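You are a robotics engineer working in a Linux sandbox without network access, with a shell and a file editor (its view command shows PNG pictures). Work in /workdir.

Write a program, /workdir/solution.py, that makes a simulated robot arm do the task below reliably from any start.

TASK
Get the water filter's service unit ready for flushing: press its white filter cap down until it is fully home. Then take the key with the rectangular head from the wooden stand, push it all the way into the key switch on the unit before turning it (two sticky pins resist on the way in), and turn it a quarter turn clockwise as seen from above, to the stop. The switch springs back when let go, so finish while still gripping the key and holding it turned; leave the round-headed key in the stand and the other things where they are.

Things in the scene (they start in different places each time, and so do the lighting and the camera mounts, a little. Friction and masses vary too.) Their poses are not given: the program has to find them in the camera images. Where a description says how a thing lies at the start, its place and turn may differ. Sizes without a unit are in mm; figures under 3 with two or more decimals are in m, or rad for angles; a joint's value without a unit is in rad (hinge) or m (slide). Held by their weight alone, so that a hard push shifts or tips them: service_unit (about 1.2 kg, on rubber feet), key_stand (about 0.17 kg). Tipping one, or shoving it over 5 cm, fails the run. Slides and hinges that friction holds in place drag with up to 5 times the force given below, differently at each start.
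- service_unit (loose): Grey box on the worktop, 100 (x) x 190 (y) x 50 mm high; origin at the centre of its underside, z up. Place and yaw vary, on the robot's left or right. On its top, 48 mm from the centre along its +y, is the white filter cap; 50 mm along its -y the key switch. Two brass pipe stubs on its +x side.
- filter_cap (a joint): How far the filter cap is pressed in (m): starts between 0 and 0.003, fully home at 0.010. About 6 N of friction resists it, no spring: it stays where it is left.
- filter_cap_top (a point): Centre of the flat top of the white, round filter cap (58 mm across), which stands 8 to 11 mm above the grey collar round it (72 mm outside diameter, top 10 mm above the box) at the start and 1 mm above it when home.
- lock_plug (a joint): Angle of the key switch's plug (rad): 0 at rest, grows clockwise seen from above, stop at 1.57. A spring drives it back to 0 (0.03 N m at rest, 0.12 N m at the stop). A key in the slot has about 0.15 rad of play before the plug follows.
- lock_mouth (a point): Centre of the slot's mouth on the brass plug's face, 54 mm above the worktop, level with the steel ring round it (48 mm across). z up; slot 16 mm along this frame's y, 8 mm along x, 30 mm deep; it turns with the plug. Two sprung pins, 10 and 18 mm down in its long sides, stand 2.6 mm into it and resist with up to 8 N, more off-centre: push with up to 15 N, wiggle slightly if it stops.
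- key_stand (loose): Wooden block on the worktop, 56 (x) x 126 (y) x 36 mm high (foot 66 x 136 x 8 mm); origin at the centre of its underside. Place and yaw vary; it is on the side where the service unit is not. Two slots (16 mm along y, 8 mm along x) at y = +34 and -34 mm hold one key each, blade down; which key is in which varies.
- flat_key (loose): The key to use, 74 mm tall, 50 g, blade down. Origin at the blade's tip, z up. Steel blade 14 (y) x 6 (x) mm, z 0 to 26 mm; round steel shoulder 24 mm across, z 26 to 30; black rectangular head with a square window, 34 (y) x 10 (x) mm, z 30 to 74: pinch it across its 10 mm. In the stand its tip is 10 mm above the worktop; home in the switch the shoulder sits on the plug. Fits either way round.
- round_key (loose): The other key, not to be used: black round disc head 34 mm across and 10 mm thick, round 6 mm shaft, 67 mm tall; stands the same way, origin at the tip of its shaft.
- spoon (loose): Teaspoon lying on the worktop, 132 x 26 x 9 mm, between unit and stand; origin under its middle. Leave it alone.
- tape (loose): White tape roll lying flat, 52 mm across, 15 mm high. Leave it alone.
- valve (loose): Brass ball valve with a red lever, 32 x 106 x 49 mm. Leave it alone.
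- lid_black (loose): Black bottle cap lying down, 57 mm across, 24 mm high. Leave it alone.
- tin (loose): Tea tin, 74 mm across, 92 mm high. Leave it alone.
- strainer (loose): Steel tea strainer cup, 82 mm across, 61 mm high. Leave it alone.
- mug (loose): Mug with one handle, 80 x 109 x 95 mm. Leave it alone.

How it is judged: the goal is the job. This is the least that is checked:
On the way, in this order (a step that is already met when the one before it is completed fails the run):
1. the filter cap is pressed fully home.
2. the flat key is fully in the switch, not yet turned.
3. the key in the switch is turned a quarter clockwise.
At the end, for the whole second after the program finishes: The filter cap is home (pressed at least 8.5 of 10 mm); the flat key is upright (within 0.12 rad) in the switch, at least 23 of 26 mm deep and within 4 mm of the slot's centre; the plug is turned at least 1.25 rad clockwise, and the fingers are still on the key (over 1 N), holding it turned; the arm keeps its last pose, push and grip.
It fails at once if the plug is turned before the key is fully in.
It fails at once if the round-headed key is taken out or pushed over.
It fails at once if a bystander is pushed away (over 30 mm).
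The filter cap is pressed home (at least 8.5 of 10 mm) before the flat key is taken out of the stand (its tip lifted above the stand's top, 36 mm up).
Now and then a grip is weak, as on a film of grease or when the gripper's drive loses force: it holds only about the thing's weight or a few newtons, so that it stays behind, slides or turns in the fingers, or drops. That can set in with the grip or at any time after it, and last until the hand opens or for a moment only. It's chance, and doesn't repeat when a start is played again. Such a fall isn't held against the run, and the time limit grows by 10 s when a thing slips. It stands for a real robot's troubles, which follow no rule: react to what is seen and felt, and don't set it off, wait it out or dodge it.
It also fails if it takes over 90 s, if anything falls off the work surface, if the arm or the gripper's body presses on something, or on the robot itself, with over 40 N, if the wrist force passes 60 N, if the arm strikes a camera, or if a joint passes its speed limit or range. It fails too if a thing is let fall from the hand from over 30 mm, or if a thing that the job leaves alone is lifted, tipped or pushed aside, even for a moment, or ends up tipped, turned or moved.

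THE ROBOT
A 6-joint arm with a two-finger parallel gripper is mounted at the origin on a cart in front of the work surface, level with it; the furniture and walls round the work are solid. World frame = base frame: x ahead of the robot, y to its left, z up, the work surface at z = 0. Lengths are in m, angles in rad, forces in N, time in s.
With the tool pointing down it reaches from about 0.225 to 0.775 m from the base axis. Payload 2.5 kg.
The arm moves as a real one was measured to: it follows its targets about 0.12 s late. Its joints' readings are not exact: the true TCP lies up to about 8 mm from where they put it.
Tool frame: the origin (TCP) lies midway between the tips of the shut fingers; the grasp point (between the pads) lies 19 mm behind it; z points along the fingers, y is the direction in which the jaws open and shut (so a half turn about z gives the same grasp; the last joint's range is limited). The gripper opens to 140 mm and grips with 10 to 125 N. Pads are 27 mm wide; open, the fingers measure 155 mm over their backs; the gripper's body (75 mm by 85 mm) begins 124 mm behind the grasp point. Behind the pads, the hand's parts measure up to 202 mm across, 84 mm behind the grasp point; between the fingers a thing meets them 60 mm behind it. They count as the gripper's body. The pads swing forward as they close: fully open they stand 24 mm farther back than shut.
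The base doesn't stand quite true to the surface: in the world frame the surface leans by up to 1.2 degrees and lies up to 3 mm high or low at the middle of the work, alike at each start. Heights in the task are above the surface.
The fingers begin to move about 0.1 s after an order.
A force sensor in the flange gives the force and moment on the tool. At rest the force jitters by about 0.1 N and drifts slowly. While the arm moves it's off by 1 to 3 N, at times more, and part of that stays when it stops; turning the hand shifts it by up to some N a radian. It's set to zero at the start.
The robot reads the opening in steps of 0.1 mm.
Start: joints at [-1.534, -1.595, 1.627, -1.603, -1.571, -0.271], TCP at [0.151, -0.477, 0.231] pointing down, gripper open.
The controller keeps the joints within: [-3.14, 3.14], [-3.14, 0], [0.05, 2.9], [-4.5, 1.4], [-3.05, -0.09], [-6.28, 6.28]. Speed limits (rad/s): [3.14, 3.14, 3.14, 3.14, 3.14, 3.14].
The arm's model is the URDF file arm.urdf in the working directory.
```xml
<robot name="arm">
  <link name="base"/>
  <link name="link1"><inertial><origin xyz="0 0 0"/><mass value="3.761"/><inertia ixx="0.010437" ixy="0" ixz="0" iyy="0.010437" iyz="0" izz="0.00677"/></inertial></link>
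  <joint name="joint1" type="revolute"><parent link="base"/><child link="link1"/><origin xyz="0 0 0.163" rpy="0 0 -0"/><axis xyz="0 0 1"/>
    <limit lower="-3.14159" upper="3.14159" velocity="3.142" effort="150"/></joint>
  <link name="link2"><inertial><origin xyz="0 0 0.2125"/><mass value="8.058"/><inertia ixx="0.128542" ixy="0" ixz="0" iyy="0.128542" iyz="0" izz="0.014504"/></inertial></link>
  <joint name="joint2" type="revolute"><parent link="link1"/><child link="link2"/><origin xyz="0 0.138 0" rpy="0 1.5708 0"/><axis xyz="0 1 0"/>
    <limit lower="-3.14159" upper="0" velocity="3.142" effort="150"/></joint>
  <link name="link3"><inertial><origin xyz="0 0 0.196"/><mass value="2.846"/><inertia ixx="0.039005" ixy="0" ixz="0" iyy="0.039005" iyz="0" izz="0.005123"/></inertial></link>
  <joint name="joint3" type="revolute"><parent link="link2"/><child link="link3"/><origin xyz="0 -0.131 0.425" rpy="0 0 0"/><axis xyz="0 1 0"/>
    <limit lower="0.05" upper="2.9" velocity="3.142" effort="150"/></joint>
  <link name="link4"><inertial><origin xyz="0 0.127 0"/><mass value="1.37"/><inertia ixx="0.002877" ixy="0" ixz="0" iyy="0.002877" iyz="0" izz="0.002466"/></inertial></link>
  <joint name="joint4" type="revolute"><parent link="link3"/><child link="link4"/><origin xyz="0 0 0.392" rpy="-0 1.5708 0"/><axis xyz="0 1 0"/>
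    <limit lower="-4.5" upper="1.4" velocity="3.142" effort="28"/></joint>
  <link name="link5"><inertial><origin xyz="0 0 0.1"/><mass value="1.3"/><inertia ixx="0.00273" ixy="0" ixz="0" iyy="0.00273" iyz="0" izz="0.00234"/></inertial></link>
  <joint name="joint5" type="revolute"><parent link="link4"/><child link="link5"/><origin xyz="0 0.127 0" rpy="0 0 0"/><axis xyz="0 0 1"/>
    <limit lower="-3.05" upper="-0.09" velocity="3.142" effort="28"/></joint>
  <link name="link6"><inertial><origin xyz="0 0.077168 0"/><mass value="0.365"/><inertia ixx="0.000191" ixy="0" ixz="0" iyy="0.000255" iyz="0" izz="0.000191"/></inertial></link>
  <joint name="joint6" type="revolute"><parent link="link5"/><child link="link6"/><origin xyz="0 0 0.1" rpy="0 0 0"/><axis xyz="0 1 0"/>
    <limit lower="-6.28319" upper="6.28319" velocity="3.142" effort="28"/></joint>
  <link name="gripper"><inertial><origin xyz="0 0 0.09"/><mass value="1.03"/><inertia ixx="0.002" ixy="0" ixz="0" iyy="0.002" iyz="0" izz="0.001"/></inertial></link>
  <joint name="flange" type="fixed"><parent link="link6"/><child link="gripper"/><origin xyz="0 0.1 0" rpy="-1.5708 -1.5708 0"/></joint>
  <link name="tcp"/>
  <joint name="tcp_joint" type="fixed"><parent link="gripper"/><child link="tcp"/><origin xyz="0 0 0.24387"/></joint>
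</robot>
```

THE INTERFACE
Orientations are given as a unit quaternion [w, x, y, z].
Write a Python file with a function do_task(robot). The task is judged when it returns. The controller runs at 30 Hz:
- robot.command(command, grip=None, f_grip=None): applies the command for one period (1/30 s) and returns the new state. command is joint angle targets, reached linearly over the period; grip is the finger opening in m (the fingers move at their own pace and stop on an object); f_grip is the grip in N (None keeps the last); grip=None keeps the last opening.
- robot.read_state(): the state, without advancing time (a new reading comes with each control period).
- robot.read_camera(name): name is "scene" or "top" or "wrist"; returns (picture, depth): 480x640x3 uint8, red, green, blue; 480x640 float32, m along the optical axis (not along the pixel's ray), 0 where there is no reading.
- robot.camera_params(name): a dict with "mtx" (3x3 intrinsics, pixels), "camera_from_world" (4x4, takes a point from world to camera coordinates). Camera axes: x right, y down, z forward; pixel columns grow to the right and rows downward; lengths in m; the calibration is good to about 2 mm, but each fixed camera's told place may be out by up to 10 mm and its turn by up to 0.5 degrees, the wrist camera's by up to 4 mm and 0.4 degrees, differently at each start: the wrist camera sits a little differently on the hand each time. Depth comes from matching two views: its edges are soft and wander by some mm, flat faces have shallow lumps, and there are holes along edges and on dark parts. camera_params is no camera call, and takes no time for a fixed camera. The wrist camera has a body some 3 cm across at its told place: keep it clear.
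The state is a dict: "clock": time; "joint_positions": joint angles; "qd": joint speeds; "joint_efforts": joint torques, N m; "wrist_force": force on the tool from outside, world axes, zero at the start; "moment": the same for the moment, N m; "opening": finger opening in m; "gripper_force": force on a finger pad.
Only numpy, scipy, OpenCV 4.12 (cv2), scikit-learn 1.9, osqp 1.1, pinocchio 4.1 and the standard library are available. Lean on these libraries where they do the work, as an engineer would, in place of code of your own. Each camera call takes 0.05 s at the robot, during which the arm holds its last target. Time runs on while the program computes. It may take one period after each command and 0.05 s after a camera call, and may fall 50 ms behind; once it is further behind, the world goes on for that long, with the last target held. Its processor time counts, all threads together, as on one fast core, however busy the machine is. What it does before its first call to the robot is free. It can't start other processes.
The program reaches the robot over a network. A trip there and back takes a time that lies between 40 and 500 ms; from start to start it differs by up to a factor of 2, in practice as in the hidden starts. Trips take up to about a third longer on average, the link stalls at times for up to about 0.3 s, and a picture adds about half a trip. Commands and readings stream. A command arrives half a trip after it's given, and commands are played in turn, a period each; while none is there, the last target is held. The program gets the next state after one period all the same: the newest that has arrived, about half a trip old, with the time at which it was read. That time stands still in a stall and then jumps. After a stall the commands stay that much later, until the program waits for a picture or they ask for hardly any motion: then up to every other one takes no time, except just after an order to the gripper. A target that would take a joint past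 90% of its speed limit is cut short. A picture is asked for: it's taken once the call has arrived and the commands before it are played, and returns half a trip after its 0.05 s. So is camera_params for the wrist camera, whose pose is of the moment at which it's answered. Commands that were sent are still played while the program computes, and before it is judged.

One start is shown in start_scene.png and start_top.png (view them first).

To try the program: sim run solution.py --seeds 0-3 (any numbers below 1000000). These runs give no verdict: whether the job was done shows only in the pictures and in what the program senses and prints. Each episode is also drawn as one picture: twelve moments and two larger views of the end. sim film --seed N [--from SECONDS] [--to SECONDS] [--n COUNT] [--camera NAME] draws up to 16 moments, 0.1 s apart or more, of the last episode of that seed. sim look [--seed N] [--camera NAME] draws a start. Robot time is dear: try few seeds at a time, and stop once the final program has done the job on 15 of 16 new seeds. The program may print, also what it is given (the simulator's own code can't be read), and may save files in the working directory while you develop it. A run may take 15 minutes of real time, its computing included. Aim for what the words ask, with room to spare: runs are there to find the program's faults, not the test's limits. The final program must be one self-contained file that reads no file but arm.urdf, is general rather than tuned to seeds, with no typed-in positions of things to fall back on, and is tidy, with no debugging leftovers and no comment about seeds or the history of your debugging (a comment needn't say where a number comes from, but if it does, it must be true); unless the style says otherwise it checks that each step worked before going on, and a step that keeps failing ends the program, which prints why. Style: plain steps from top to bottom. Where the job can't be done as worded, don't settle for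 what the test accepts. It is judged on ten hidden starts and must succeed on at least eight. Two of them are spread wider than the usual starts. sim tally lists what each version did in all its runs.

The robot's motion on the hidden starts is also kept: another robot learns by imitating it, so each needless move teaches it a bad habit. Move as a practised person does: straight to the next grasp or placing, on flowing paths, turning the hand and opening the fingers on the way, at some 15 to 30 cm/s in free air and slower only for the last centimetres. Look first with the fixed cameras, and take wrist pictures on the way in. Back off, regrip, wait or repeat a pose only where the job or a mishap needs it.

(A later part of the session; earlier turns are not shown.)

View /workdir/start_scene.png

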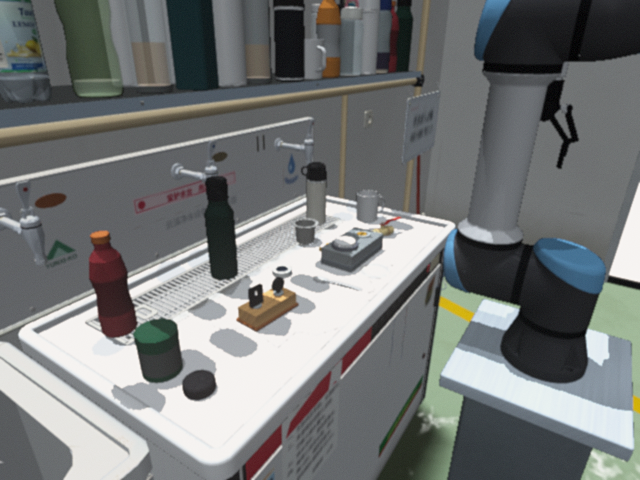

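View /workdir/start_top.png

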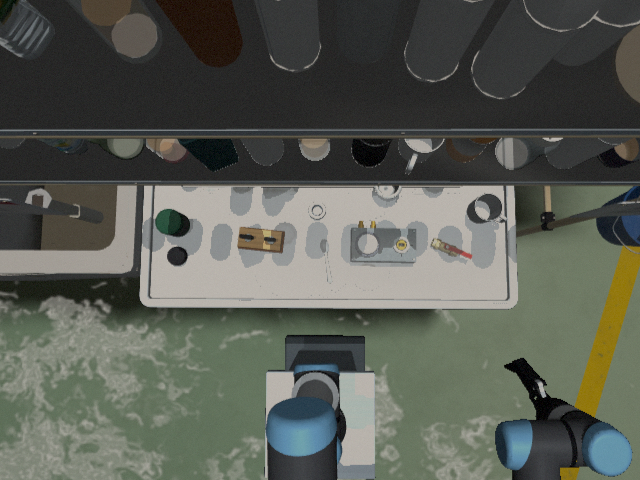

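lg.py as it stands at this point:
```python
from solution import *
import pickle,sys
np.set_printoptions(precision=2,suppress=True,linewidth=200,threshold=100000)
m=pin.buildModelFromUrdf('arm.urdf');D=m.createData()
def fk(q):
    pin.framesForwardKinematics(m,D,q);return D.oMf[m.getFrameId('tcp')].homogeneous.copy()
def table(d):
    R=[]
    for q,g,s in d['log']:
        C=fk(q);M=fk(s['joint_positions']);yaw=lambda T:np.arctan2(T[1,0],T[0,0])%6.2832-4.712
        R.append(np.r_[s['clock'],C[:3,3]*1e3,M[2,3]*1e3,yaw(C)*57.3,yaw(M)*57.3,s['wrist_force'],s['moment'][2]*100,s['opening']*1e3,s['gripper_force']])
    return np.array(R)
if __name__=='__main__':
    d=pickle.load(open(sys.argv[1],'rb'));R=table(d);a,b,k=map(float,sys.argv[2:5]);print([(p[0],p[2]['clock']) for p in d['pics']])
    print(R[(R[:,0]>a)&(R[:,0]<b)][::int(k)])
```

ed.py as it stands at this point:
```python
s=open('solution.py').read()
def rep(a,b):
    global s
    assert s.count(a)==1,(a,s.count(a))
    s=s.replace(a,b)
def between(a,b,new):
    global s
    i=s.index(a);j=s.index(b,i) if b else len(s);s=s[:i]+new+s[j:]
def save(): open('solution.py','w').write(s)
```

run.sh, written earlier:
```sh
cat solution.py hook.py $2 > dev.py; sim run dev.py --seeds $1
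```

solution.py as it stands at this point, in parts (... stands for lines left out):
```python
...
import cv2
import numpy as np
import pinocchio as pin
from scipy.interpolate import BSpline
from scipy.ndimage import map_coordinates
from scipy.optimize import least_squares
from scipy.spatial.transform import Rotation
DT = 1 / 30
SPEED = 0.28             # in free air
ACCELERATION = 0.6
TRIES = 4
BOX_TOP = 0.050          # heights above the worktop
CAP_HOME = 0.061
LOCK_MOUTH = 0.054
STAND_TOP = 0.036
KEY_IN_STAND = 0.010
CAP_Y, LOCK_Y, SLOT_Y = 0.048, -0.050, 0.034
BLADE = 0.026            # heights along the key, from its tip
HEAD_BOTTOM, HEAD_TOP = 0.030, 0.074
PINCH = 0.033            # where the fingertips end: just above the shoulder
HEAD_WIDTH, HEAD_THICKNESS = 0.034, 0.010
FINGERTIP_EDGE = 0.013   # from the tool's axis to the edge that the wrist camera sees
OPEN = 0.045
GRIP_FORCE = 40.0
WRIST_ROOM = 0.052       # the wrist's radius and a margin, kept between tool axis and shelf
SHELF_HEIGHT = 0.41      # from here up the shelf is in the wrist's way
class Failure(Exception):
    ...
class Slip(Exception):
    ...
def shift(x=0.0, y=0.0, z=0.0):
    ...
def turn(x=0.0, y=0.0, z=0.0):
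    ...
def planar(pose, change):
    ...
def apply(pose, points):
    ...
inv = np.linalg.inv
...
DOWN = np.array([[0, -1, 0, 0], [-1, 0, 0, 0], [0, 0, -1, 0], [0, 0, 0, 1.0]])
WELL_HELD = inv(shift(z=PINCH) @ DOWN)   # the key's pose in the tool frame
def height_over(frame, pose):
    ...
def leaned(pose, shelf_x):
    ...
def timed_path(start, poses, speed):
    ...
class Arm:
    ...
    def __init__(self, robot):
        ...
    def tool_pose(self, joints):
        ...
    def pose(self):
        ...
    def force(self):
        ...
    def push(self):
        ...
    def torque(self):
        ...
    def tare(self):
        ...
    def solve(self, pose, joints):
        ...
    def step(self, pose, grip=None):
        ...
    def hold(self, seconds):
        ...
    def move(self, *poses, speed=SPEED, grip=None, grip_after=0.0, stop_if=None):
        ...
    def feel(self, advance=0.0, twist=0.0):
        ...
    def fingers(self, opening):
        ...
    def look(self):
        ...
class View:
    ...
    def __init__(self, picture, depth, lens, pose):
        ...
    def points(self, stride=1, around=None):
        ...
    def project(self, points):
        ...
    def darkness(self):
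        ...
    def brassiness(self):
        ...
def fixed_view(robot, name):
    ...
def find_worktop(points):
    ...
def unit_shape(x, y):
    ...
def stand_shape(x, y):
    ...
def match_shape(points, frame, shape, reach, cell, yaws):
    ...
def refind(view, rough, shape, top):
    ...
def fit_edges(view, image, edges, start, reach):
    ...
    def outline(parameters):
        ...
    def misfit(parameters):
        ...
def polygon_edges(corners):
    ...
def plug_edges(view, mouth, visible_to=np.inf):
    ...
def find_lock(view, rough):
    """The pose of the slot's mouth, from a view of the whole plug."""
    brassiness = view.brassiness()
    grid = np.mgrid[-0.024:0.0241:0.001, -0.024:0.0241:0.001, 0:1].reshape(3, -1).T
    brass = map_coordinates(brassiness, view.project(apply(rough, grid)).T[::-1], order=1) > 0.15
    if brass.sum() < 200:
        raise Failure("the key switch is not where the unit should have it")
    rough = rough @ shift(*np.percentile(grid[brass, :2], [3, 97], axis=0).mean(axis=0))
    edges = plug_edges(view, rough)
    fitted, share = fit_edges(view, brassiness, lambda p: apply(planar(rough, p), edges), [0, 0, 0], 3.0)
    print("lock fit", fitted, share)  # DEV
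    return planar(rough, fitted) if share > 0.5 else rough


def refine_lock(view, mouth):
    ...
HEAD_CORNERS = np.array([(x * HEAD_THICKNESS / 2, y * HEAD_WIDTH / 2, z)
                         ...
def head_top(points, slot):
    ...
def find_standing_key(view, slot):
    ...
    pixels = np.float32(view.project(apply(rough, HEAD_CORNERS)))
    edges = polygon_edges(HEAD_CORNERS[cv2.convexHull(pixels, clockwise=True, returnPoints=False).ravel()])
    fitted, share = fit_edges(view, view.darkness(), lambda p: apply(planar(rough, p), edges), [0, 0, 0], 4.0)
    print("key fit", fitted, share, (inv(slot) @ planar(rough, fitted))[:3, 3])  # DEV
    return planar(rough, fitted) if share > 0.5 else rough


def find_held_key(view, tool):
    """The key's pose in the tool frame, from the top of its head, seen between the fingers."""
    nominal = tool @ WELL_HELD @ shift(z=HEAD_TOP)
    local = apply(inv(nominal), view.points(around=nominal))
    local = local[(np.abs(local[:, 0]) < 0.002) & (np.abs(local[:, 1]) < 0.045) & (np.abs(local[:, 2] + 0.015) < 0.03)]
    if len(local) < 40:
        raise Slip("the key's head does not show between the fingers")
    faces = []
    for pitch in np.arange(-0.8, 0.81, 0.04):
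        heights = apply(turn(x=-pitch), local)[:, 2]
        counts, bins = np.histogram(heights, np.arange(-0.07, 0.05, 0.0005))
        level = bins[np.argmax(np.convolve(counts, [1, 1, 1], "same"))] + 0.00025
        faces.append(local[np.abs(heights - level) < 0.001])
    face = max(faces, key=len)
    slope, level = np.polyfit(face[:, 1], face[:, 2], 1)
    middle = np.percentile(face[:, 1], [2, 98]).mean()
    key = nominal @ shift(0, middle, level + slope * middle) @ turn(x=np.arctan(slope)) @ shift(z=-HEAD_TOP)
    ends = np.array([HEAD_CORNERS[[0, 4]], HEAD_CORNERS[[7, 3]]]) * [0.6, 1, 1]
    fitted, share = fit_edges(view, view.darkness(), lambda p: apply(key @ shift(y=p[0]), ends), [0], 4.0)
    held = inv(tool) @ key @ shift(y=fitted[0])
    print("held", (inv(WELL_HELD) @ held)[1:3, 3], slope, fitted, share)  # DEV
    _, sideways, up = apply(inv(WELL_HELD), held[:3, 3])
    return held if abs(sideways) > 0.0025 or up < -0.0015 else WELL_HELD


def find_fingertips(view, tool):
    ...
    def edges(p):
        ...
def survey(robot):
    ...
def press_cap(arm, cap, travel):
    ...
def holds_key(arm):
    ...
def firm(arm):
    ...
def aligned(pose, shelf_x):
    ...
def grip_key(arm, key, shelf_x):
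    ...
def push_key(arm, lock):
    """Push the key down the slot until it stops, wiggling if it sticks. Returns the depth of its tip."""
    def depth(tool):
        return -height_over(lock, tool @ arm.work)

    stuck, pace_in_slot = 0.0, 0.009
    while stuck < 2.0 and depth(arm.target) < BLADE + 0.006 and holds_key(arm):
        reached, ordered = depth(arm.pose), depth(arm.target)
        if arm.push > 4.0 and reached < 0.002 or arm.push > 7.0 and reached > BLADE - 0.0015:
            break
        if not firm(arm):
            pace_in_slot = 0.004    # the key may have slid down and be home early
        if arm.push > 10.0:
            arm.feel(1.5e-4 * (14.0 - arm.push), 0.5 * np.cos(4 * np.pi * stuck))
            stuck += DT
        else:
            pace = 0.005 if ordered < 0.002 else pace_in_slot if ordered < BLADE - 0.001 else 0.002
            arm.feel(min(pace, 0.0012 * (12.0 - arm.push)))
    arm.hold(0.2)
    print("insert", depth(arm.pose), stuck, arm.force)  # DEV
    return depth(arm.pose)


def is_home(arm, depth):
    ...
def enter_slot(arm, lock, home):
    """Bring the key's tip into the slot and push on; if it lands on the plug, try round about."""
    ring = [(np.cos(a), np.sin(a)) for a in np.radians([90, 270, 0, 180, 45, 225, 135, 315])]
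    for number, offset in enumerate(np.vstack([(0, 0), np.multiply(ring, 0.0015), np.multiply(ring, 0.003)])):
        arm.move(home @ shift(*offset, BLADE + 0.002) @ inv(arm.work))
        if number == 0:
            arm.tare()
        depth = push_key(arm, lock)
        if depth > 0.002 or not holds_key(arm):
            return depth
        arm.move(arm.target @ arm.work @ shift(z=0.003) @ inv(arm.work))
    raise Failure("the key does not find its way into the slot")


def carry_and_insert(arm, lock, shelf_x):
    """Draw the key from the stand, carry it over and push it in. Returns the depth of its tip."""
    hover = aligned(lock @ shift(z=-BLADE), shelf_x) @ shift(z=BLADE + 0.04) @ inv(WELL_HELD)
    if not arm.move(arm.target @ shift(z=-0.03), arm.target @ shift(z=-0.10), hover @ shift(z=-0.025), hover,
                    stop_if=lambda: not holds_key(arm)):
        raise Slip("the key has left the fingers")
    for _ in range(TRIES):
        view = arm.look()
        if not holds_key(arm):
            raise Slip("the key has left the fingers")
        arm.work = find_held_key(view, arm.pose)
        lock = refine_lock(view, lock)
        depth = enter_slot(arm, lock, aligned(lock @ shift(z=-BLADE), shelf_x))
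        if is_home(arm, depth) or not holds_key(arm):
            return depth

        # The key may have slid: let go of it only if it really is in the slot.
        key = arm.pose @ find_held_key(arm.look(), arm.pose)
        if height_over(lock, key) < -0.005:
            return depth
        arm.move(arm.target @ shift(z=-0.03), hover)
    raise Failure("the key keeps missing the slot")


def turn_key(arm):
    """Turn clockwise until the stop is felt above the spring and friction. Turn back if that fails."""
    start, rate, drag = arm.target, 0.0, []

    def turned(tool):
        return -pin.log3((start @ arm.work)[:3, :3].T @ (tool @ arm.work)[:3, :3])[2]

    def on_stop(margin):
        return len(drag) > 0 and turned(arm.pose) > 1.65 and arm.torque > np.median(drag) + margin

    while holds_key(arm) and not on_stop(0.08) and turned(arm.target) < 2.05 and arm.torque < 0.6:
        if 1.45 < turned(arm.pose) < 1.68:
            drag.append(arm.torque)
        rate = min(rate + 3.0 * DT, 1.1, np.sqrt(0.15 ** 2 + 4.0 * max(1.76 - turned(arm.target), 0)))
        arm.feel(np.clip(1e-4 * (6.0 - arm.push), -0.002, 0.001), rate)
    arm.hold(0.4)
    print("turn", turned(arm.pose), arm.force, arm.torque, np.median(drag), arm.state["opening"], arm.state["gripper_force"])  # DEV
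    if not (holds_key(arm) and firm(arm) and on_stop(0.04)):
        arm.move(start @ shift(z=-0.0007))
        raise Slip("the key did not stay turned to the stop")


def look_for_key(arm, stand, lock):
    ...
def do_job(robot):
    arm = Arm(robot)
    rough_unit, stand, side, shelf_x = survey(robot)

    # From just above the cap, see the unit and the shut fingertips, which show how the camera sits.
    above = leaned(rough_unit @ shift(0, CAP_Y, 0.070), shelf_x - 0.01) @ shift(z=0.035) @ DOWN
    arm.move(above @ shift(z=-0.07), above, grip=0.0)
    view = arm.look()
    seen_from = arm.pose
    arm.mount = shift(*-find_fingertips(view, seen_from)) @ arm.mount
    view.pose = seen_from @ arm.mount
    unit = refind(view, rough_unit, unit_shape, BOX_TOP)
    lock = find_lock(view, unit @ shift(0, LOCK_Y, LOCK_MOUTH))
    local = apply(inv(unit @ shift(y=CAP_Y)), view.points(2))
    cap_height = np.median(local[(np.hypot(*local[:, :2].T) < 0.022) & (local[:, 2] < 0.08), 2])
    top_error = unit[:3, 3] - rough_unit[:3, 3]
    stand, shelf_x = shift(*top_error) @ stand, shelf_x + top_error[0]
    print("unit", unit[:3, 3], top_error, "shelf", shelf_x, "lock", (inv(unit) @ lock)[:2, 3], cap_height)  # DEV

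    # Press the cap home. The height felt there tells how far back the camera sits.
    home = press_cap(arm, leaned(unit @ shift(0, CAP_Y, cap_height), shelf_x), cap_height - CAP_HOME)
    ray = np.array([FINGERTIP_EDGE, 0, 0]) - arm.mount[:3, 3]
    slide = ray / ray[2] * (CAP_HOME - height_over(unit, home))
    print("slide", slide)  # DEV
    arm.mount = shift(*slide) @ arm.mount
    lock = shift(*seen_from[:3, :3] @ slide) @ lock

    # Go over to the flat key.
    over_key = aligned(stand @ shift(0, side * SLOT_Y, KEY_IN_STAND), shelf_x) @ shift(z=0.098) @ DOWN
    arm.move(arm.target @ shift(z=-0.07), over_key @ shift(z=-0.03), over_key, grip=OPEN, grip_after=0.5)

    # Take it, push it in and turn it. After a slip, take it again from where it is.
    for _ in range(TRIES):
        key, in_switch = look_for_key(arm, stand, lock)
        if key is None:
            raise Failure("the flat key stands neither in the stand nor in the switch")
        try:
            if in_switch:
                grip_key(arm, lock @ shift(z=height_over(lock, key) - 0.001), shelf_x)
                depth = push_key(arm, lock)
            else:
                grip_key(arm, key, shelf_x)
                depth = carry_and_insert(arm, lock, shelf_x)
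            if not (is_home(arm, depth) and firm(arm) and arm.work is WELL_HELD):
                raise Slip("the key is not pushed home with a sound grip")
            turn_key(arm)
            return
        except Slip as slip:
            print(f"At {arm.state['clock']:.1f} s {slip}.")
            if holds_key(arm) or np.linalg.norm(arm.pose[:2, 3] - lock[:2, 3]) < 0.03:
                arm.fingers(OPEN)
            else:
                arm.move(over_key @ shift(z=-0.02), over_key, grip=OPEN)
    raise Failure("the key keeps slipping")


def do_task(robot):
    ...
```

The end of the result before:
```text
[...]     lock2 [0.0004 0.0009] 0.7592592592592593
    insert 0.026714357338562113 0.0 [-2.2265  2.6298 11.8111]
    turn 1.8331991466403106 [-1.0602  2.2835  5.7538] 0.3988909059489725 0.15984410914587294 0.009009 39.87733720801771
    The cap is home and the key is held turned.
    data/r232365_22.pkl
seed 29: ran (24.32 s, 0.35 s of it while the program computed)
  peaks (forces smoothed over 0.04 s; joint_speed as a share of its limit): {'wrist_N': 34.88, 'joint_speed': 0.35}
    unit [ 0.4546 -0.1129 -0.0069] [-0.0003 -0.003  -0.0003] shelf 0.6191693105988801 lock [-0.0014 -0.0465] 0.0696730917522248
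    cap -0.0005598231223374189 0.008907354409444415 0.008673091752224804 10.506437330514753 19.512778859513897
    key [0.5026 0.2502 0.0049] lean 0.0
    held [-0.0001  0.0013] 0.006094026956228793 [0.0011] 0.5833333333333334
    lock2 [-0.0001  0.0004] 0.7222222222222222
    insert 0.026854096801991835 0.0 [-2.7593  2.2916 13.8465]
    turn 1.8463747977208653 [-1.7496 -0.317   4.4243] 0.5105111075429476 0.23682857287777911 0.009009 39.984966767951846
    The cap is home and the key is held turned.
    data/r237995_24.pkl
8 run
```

```bash
cd /workdir; python lg.py data/r184126_23.pkl 9.5 30 6 | cut -c1-110; python - <<'E'
from ed import *
rep("np.mgrid[-0.024:0.0241:0.001, -0.024:0.0241:0.001, 0:1]","np.mgrid[-0.03:0.0301:0.001, -0.03:0.0301:0.001, 0:1]")
rep('''    brass = map_coordinates(brassiness, view.project(apply(rough, grid)).T[::-1], order=1) > 0.15
''','''    values = map_coordinates(brassiness, view.project(apply(rough, grid)).T[::-1], order=1)
    brass = values > np.median(values) + 0.13
''')
rep('''    local = apply(inv(unit @ shift(y=CAP_Y))''','''    unit = lock @ shift(0, -LOCK_Y, -LOCK_MOUTH)
    local = apply(inv(unit @ shift(y=CAP_Y))''')
rep('''    unit = refind(view, rough_unit, unit_shape, BOX_TOP)
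    lock = find_lock(view, unit @ shift(0, LOCK_Y, LOCK_MOUTH))''','''    lock = find_lock(view, refind(view, rough_unit, unit_shape, BOX_TOP) @ shift(0, LOCK_Y, LOCK_MOUTH))''')
rep("on_stop(0.08)","on_stop(0.06)")
rep("def find_held_key(view, tool):","def find_held_key(view, tool, lock):")
between("    local = apply(inv(nominal)","    faces = []",'''    points = view.points(around=nominal)
    local = apply(inv(nominal), points[apply(inv(lock), points)[:, 2] > 0.02])
    local = local[np.all(np.abs(local - [0, 0, -0.015]) < [0.002, 0.045, 0.03], axis=1)]
    if len(local) < 40:
        return WELL_HELD    # nothing to go by; the push will tell
''')
rep("find_held_key(view, arm.pose)","find_held_key(view, arm.pose, lock)")
rep("find_held_key(arm.look(), arm.pose)","find_held_key(arm.look(), arm.pose, lock)")
rep('''def firm(''','''def empty(arm):
    return arm.state["opening"] < HEAD_THICKNESS / 2


def firm(''')
rep("stop_if=lambda: not holds_key(arm)","stop_if=lambda: empty(arm)")
rep('''        if not holds_key(arm):
            raise Slip("the key has left''','''        if empty(arm):
            raise Slip("the key has left''')
rep("< BLADE + 0.006 and holds_key(arm)","< BLADE + 0.006 and not empty(arm)")
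rep("if depth > 0.002 or not holds_key(arm)","if depth > 0.002 or empty(arm)")
rep("if is_home(arm, depth) or not holds_key(arm)","if is_home(arm, depth) or empty(arm)")
rep("if holds_key(arm) or np.linalg.norm(arm.pose[:2, 3] - lock[:2, 3]) < 0.03:","if not empty(arm) or np.linalg.norm(arm.pose[:2, 3] - lock[:2, 3]) < 0.06:")
save()
E
cat > injA.py <<'E'
_c=_Rec.command
_S={'phase':0}
def _cmd(s,q,grip=None,f_grip=None):
    if _S['phase']==0 and grip==OPEN:_S['phase']=1
    if _S['phase']==1 and grip==0.0:_S['phase']=2;grip=0.0125;_S['n']=0
    if _S['phase']==2:
        _S['n']+=1
        if _S['n']==27:grip=0.0;_S['phase']=3
    st=dict(_c(s,q,grip,f_grip))
    if _S['phase']>=2 and _S['phase']<4 and st['opening']<.0135 and st['opening']>.006 : st['gripper_force']=40.;st['opening']=.009
    if _S['phase']==3 and grip==OPEN:_S['phase']=4
    return st
_Rec.command=_cmd
# miss the slot too
_r=refine_lock
def refine_lock(v,m): return _r(v,m)@shift(0.0022,-0.0005)
# and the grip gives way in the turn
_t=turn_key
def turn_key(arm):
    if not _S.get('t'):
        _S['t']=1;f=arm.feel;n=[0]
        def feel(*a):
            n[0]+=1
            if n[0]==25:arm.step(arm.target,grip=0.025)
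            f(*a)
        arm.feel=feel
    _t(arm)
E
cat > injD.py <<'E'
_g=grip_key;_S={}
def grip_key(arm,key,sx):
    if _S: return _g(arm,key,sx)
    _S['a']=1
    _g(arm,key@shift(z=0.060)@turn(x=0.22)@shift(z=-0.048),sx)
    T=shift(z=0.05)@arm.target
    arm.move(T,speed=.1);arm.move(key@shift(z=.06)@inv(WELL_HELD))
E
cat > injF.py <<'E'
WRIST_ROOM=0.082
E
F='drawn\|tips\|lock fit\|slide\|printed'
bash run.sh 31 injA.py | grep -v "$F"; bash run.sh 32 injD.py | grep -v "$F"; bash run.sh 54 injF.py | grep -v "$F"
```

```text
[('top', 0.2917), ('wrist', 3.3333), ('wrist', 9.2), ('wrist', 13.8583)]
[[   9.51  531.19  324.73  101.39  107.7     4.87    6.      0.2    -0.31    0.26   -0.64   45.05    0.  ]
 [   9.71  530.16  324.54   80.1   103.04    3.79    5.14   -0.35    0.84    1.01   -1.24   45.05    0.  ]
 [   9.9   529.77  324.86   52.16   85.49    3.79    3.95   -0.07    0.71    0.96    0.23   45.05    0.  ]
 [  10.11  529.59  325.     39.46   57.23    3.79    3.8    -0.15    0.24    0.05    1.45   45.05    0.  ]
 [  10.31  529.59  325.01   38.88   41.16    3.79    3.79    0.91   -0.31   -0.29   -0.68   45.05    0.  ]
 [  10.51  529.59  325.01   38.88   38.94    3.79    3.79   -0.06    0.83    0.56   -0.47   31.03    0.  ]
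 [  10.72  529.59  325.01   38.97   39.      3.79    3.79    0.26    0.68    1.47   -2.61    9.01   40.01]
 [  10.91  529.69  324.92   46.61   39.03    3.79    3.79   -0.01    0.27    0.14   -1.6     9.01   39.87]
 [  11.11  530.1   324.59   75.8    43.98    3.79    3.79    0.52   -0.13   -2.07   -0.62    9.3    25.89]
 [  11.31  530.38  321.97  106.73   68.12    3.8     3.79    0.17   -0.33   -2.19   -1.37    9.44   23.69]
 [  11.51  528.84  293.82  123.82  100.37    3.94    3.81    0.27    0.22   -0.36   -0.58    9.44   23.69]
 [  11.71  525.68  241.75  133.15  120.2     4.18    3.94    0.6     2.24   -0.72    0.56    9.44   23.68]
 [  11.91  522.22  186.07  137.7   131.28    4.44    4.14    0.      2.08   -0.57   -1.6     9.44   23.68]
 [  12.12  518.71  130.24  139.92  136.98    4.71    4.4    -1.      0.84   -0.81   -0.75    9.44   23.68]
 [  12.31  515.18   74.36  140.8   139.5     4.97    4.65   -0.06    0.28   -0.98   -3.36    9.44   23.68]
 [  12.51  511.64   18.48  140.79  140.64    5.23    4.91    1.33   -0.16   -0.11   -1.9     9.44   23.68]
 [  12.71  508.09  -37.38  139.71  140.81    5.5     5.17   -0.67   -0.53   -0.28   -1.45    9.44   23.68]
 [  12.91  504.51  -93.07  136.73  139.99    5.76    5.43    0.16    0.97   -1.62   -1.84    9.44   23.68]
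 [  13.1   501.45 -139.92  130.52  137.66    5.98    5.68    0.16    0.97   -0.13   -3.05    9.44   23.68]
 [  13.3   499.91 -162.09  121.3   132.32    6.08    5.9     0.35    1.29   -1.49   -4.05    9.44   23.68]
 [  13.51  499.72 -164.27  117.73  123.39    6.09    6.03   -0.26    0.39   -0.82   -3.17    9.44   23.68]
 [  13.93  499.73 -164.25  116.95  117.69    6.09    6.09    0.37    0.61   -1.24   -1.25    9.44   23.69]
 [  14.15  499.89 -164.    102.94  116.98    6.09    6.09    0.32    0.5    -0.35   -2.07    9.44   23.69]
 [  14.35  500.11 -163.63   82.96  106.2     6.09    6.1     0.12    0.43   -0.12    1.16    9.44   23.69]
 [  14.56  500.14 -163.57   79.73   85.63    6.09    6.09   -0.16   -0.     -1.41    1.04    9.44   23.69]
 [  14.75  500.13 -163.55   78.73   79.94    6.09    6.09    0.06    0.64   -0.38   -0.85    9.44   23.69]
 [  14.95  500.11 -163.53   77.73   78.87    6.09    6.09    0.08   -0.4    -0.84   -0.1     9.44   23.69]
 [  15.15  500.1  -163.51   76.73   77.87    6.09    6.09    0.09   -0.35   -0.37    0.93    9.44   23.69]
 [  15.35  500.09 -163.49   75.73   76.9     6.09    6.09    0.17    0.33   -0.84   -1.45    9.44   23.69]
 [  15.56  500.07 -163.46   74.06   75.86    6.09    6.09   -0.3     0.48   -0.03    0.04    9.44   23.69]
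 [  15.75  500.04 -163.43   72.27   74.41    6.09    6.1     0.05   -0.27   -0.36    0.1     9.44   23.69]
 [  15.96  500.02 -163.39   70.47   72.55    6.09    6.09   -0.43    0.2    -0.92    0.15    9.44   23.69]
 [  16.15  499.99 -163.36   68.67   70.83    6.09    6.09    0.36    0.13   -0.6    -1.54    9.44   23.69]
 [  16.36  499.97 -163.32   66.87   68.95    6.09    6.09    0.24    0.23    0.38   -2.62    9.44   23.81]
 [  16.54  499.94 -163.28   65.07   67.34    6.09    6.09   -3.06   -0.08    2.45    1.1     9.44   23.58]
 [  16.75  499.8  -163.24   63.27   65.38    6.09    6.08   -4.89   -0.34    1.21    3.15    9.44   23.45]
 [  16.95  499.6  -163.2    61.47   63.49    6.09    6.08   -5.35   -0.54    0.85    4.01    9.44   23.34]
 [  17.15  499.43 -163.18   59.67   61.73    6.09    6.08   -3.64   -0.27    0.69    2.1     9.44   23.54]
 [  17.34  499.3  -163.15   57.88   60.16    6.09    6.09   -3.67   -0.85    2.36    1.67    9.44   24.15]
 [  17.55  499.18 -163.12   56.08   58.47    6.09    6.09   -2.36   -0.02    3.85    0.5     9.44   23.93]
 [  17.75  499.14 -163.09   54.31   56.88    6.09    6.09   -1.01   -0.51    3.69    0.62    9.44   23.54]
 [  17.95  499.12 -163.05   52.51   54.99    6.09    6.09    0.37    0.16    1.53   -1.85    9.44   23.02]
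 [  18.15  499.11 -163.05   52.11   53.12    6.09    6.1     0.07    0.68    0.84   -0.72    9.44   22.6 ]
 [  18.34  499.11 -163.04   51.71   52.33    6.09    6.09   -0.04    0.62    0.34   -1.41    9.44   22.43]
 [  18.55  499.1  -163.03   51.31   51.89    6.09    6.09   -0.1     0.24   -0.18   -1.25    9.44   22.46]
 [  18.75  499.1  -163.02   50.91   51.49    6.09    6.09    0.44    0.22    0.67   -1.62    9.44   22.46]
 [  18.95  499.09 -163.01   50.51   51.09    6.09    6.1     0.14   -0.      1.02   -2.29    9.44   22.48]
 [  19.16  499.09 -163.01   50.11   50.67    6.09    6.1     0.39    0.55    0.63   -2.02    9.44   23.68]
 [  19.35  499.08 -163.     49.72   50.29    6.09    6.1    -0.2     0.22   -0.18   -1.5     9.44   23.66]
 [  19.54  499.08 -162.99   49.32   49.92    6.09    6.09   -0.31    0.28    1.7    -0.11    9.44   23.9 ]
 [  19.75  499.07 -162.98   48.92   49.77    6.09    6.1    -1.44    1.18    6.92   -0.72    9.44   26.33]
 [  19.95  499.07 -162.98   48.85   49.66    6.09    6.1    -2.82    1.61   11.58    0.43    9.44   29.35]
 [  20.16  498.99 -162.92   48.96   49.62    3.23    6.09   -3.37    1.83   12.43    0.84    9.58   23.8 ]
 [  20.35  498.92 -162.88   49.09   49.65   -6.51    4.29   -1.88    0.25    9.75    1.81    9.58   22.95]
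 [  20.54  498.91 -162.87   49.17   49.7   -19.12   -3.16   -1.73    0.28    9.18    6.1     9.58   21.74]
 [  20.75  498.91 -162.87   49.22   49.72  -31.72  -15.73   -1.45    0.05    7.65    7.83    9.58   21.3 ]
 [  20.95  498.91 -162.87   49.26   49.72  -44.33  -28.31   -2.32   -0.78    7.91    9.98    9.58   21.13]
 [  21.15  498.89 -162.87   49.31   49.74  -56.93  -40.92   -1.64    0.63    7.63   10.11    9.58   23.67]
 [  21.35  498.85 -162.85   49.34   49.75  -69.53  -53.52   -2.33    1.19    7.03   12.93    9.58   23.66]
 [  21.55  498.81 -162.82   49.37   49.76  -81.98  -66.12   -2.63    0.07    6.2    13.72    9.58   23.66]
 [  21.75  498.78 -162.81   49.39   49.78  -90.94  -78.64   -1.66    0.27    6.16   14.82    9.58   23.66]
 [  21.95  498.77 -162.79   49.4    49.78  -94.99  -88.68   -1.59    0.76    6.2    14.48    9.58   23.67]
 [  22.15  498.76 -162.79   49.42   49.78  -96.71  -94.08   -1.94    0.9     5.78   14.26    9.58   23.68]
 [  22.35  498.74 -162.77   49.42   49.79  -98.43  -96.21   -0.95    1.84    5.41   22.84    9.58   23.64]
 [  22.55  498.74 -162.77   49.42   49.8   -98.71  -97.94   -0.65    0.41    4.98   29.25    9.58   23.69]
 [  22.75  498.74 -162.77   49.42   49.8   -98.71  -98.65   -0.34    0.3     4.92   32.96    9.58   23.8 ]]
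seed 31: ran (33.35 s, 0.27 s of it while the program computed)
  peaks (forces smoothed over 0.04 s; joint_speed as a share of its limit): {'wrist_N': 23.03, 'joint_speed': 0.43}
    numpy/_core/fromnumeric.py:3860: RuntimeWarning: Mean of empty slice.
      return _methods._mean(a, axis=axis, dtype=dtype,
    numpy/_core/_methods.py:144: RuntimeWarning: invalid value encountered in scalar divide
      ret = ret.dtype.type(ret / rcount)
    unit [ 0.4443  0.1343 -0.0047] [-0.0157 -0.0007 -0.0081] shelf 0.6145630354951432 lock [ 0.   -0.05] 0.070232858244166
    cap 0.00025242322376588244 0.009135752096616878 0.009232858244166003 6.1231817882082 14.716378458458522
    key fit [-0.0002  0.0011 -0.007 ] 0.9166666666666666 [ 0.0002  0.0025 -0.0004]
    key [ 0.5082 -0.1175  0.0007] lean 0.0
    closed 0.009 [-0.0589  0.7554  0.4412] 40.0
    held [ 0.0001 -0.0382] -5.847695263511316e-05 [0.0011] 0.5
    lock2 [ 0.0006 -0.0015] 0.5925925925925926
    insert 0.02604690984169216 0.0 [-3.6153  1.8081 11.7344]
    At 18.0 s the key is not pushed home with a sound grip.
    key fit [ 0.0007  0.0016 -0.0038] 0.3888888888888889 [-0.0006  0.0001  0.0002]
    key [0.4445 0.0839 0.0222] lean 0.0
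    closed 0.008866 [ 1.3879 -0.7147 -0.5366] 40.73133710771799
    insert 0.027282340802357447 0.0 [-3.3144 -0.2272 13.3717]
    turn 0.9497299140980148 [-0.7282 -1.5778  0.0702] 0.018916244964616177 nan 0.025025000000000002 1.4109913138963748
    At 23.6 s the key did not stay turned to the stop.
    key fit [ 0.0002  0.0015 -0.1097] 0.7777777777777778 [-0.0006  0.0002  0.0002]
    key [0.4445 0.0839 0.0223] lean 0.0
    closed 0.008866 [ 0.8347  0.1762 -0.8084] 40.924181286245584
    insert 0.028888582406403428 0.0 [-2.6168 -0.1665 12.527 ]
    At 26.7 s the key is not pushed home with a sound grip.
    key fit [-0.0001  0.0012  0.0137] 0.8333333333333334 [-0.0003  0.0002  0.0002]
    key [0.4445 0.0839 0.0223] lean 0.0
    closed 0.008866 [ 0.1687 -0.4202 -0.2157] 41.01436536759138
    insert 0.02702421128862198 0.0 [-4.3372 -0.2298 14.3521]
    turn 1.8377032996381428 [0.3258 1.77   4.4738] 0.36641386165182893 0.11623679041475574 0.008866 41.65082300081849
    The cap is home and the key is held turned.
    data/r305282_25.pkl
1 run
seed 32: ran (34.0 s, 0.23 s of it while the program computed)
  peaks (forces smoothed over 0.04 s; joint_speed as a share of its limit): {'wrist_N': 35.32, 'joint_speed': 0.35}
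    unit [ 0.4464  0.2277 -0.0029] [-0.0086 -0.0173 -0.0103] shelf 0.6130956696484844 lock [ 0.   -0.05] 0.07064825770872207
    cap -0.0003504802707618021 0.009786064499345909 0.009648257708722074 11.451742583259133 20.27691356000693
    key fit [0.0004 0.0002 0.0068] 0.8888888888888888 [-0.0009  0.0008 -0.0006]
    key [ 0.4675 -0.1248  0.014 ] lean 0.0
    closed 0.00858 [0.605  0.3637 1.6747] 40.044116489589214
    held [-0.0123 -0.0089] -0.21965027905859202 [0.001] 0.5833333333333334
    lock2 [ 0.0008 -0.0029] 0.3333333333333333
    insert 0.025852379280160237 0.0 [-3.4166 -2.094  12.7503]
    At 22.6 s the key is not pushed home with a sound grip.
    key fit [0.0005 0.0025 0.0845] 0.6111111111111112 [-0.0032  0.0006  0.0003]
    key [0.4423 0.1778 0.0236] lean 0.0
    closed 0.008866 [-0.5704 -0.2881 -0.731 ] 41.123466566205025
    insert 0.028988398613294476 0.0 [-4.3303 -0.4965 12.0932]
    At 26.8 s the key is not pushed home with a sound grip.
    key fit [0.0011 0.0013 0.0646] 0.4444444444444444 [-0.0026 -0.0003  0.0004]
    key [0.4423 0.1778 0.0237] lean 0.0
    closed 0.008866 [-0.3397 -0.0774 -1.1355] 41.16251014173031
    insert 0.026962378606396654 0.0 [-4.8771 -1.0998 13.7384]
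    turn 1.8328807779968883 [0.0085 2.3313 4.8834] 0.3885097877731362 0.1317434992686907 0.008866 41.957698246696964
    The cap is home and the key is held turned.
    data/r144291_26.pkl
1 run
seed 54: ran (24.7 s, 0.28 s of it while the program computed)
  peaks (forces smoothed over 0.04 s; joint_speed as a share of its limit): {'wrist_N': 22.23, 'joint_speed': 0.35}
    unit [ 0.5348  0.0945 -0.0094] [-0.0151  0.0095 -0.0091] shelf 0.6144771549232807 lock [ 0.   -0.05] 0.06825900194854058
    cap 0.0038099620773061477 0.00722709885091604 0.0072590019485405805 6.509428009738112 14.951704096326308
    key fit [ 0.0005  0.0014 -0.0084] 0.9722222222222222 [ 0.0006 -0.0003 -0.0005]
    key [ 0.5742 -0.1996 -0.0007] lean 0.11840756842649822
    closed 0.009009 [-0.8274 -0.3008  3.6758] 40.91964952647686
    held [-0.0021 -0.0027] -0.03198880786628975 [0.0009] 0.5
    lock2 [0.0003 0.0004] 0.6851851851851852
    insert 0.026171573498167566 0.0 [-3.6162  0.4876 12.0824]
    At 17.9 s the key is not pushed home with a sound grip.
    key fit [0.0008 0.0004 0.0787] 0.5277777777777778 [-0.0044  0.0008  0.0002]
    key [0.537  0.0434 0.0212] lean 0.027994646156696088
    closed 0.008866 [ 0.156  -0.0356 -0.8316] 41.20890095829964
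    insert 0.02725524901476496 0.0 [-4.0543  0.4697 12.1203]
    turn 1.8234355592841476 [-0.7191  4.6264  4.7319] 0.47899808974700453 0.268611263373618 0.008866 41.92192138023067
    The cap is home and the key is held turned.
    data/r384803_27.pkl
1 run
```

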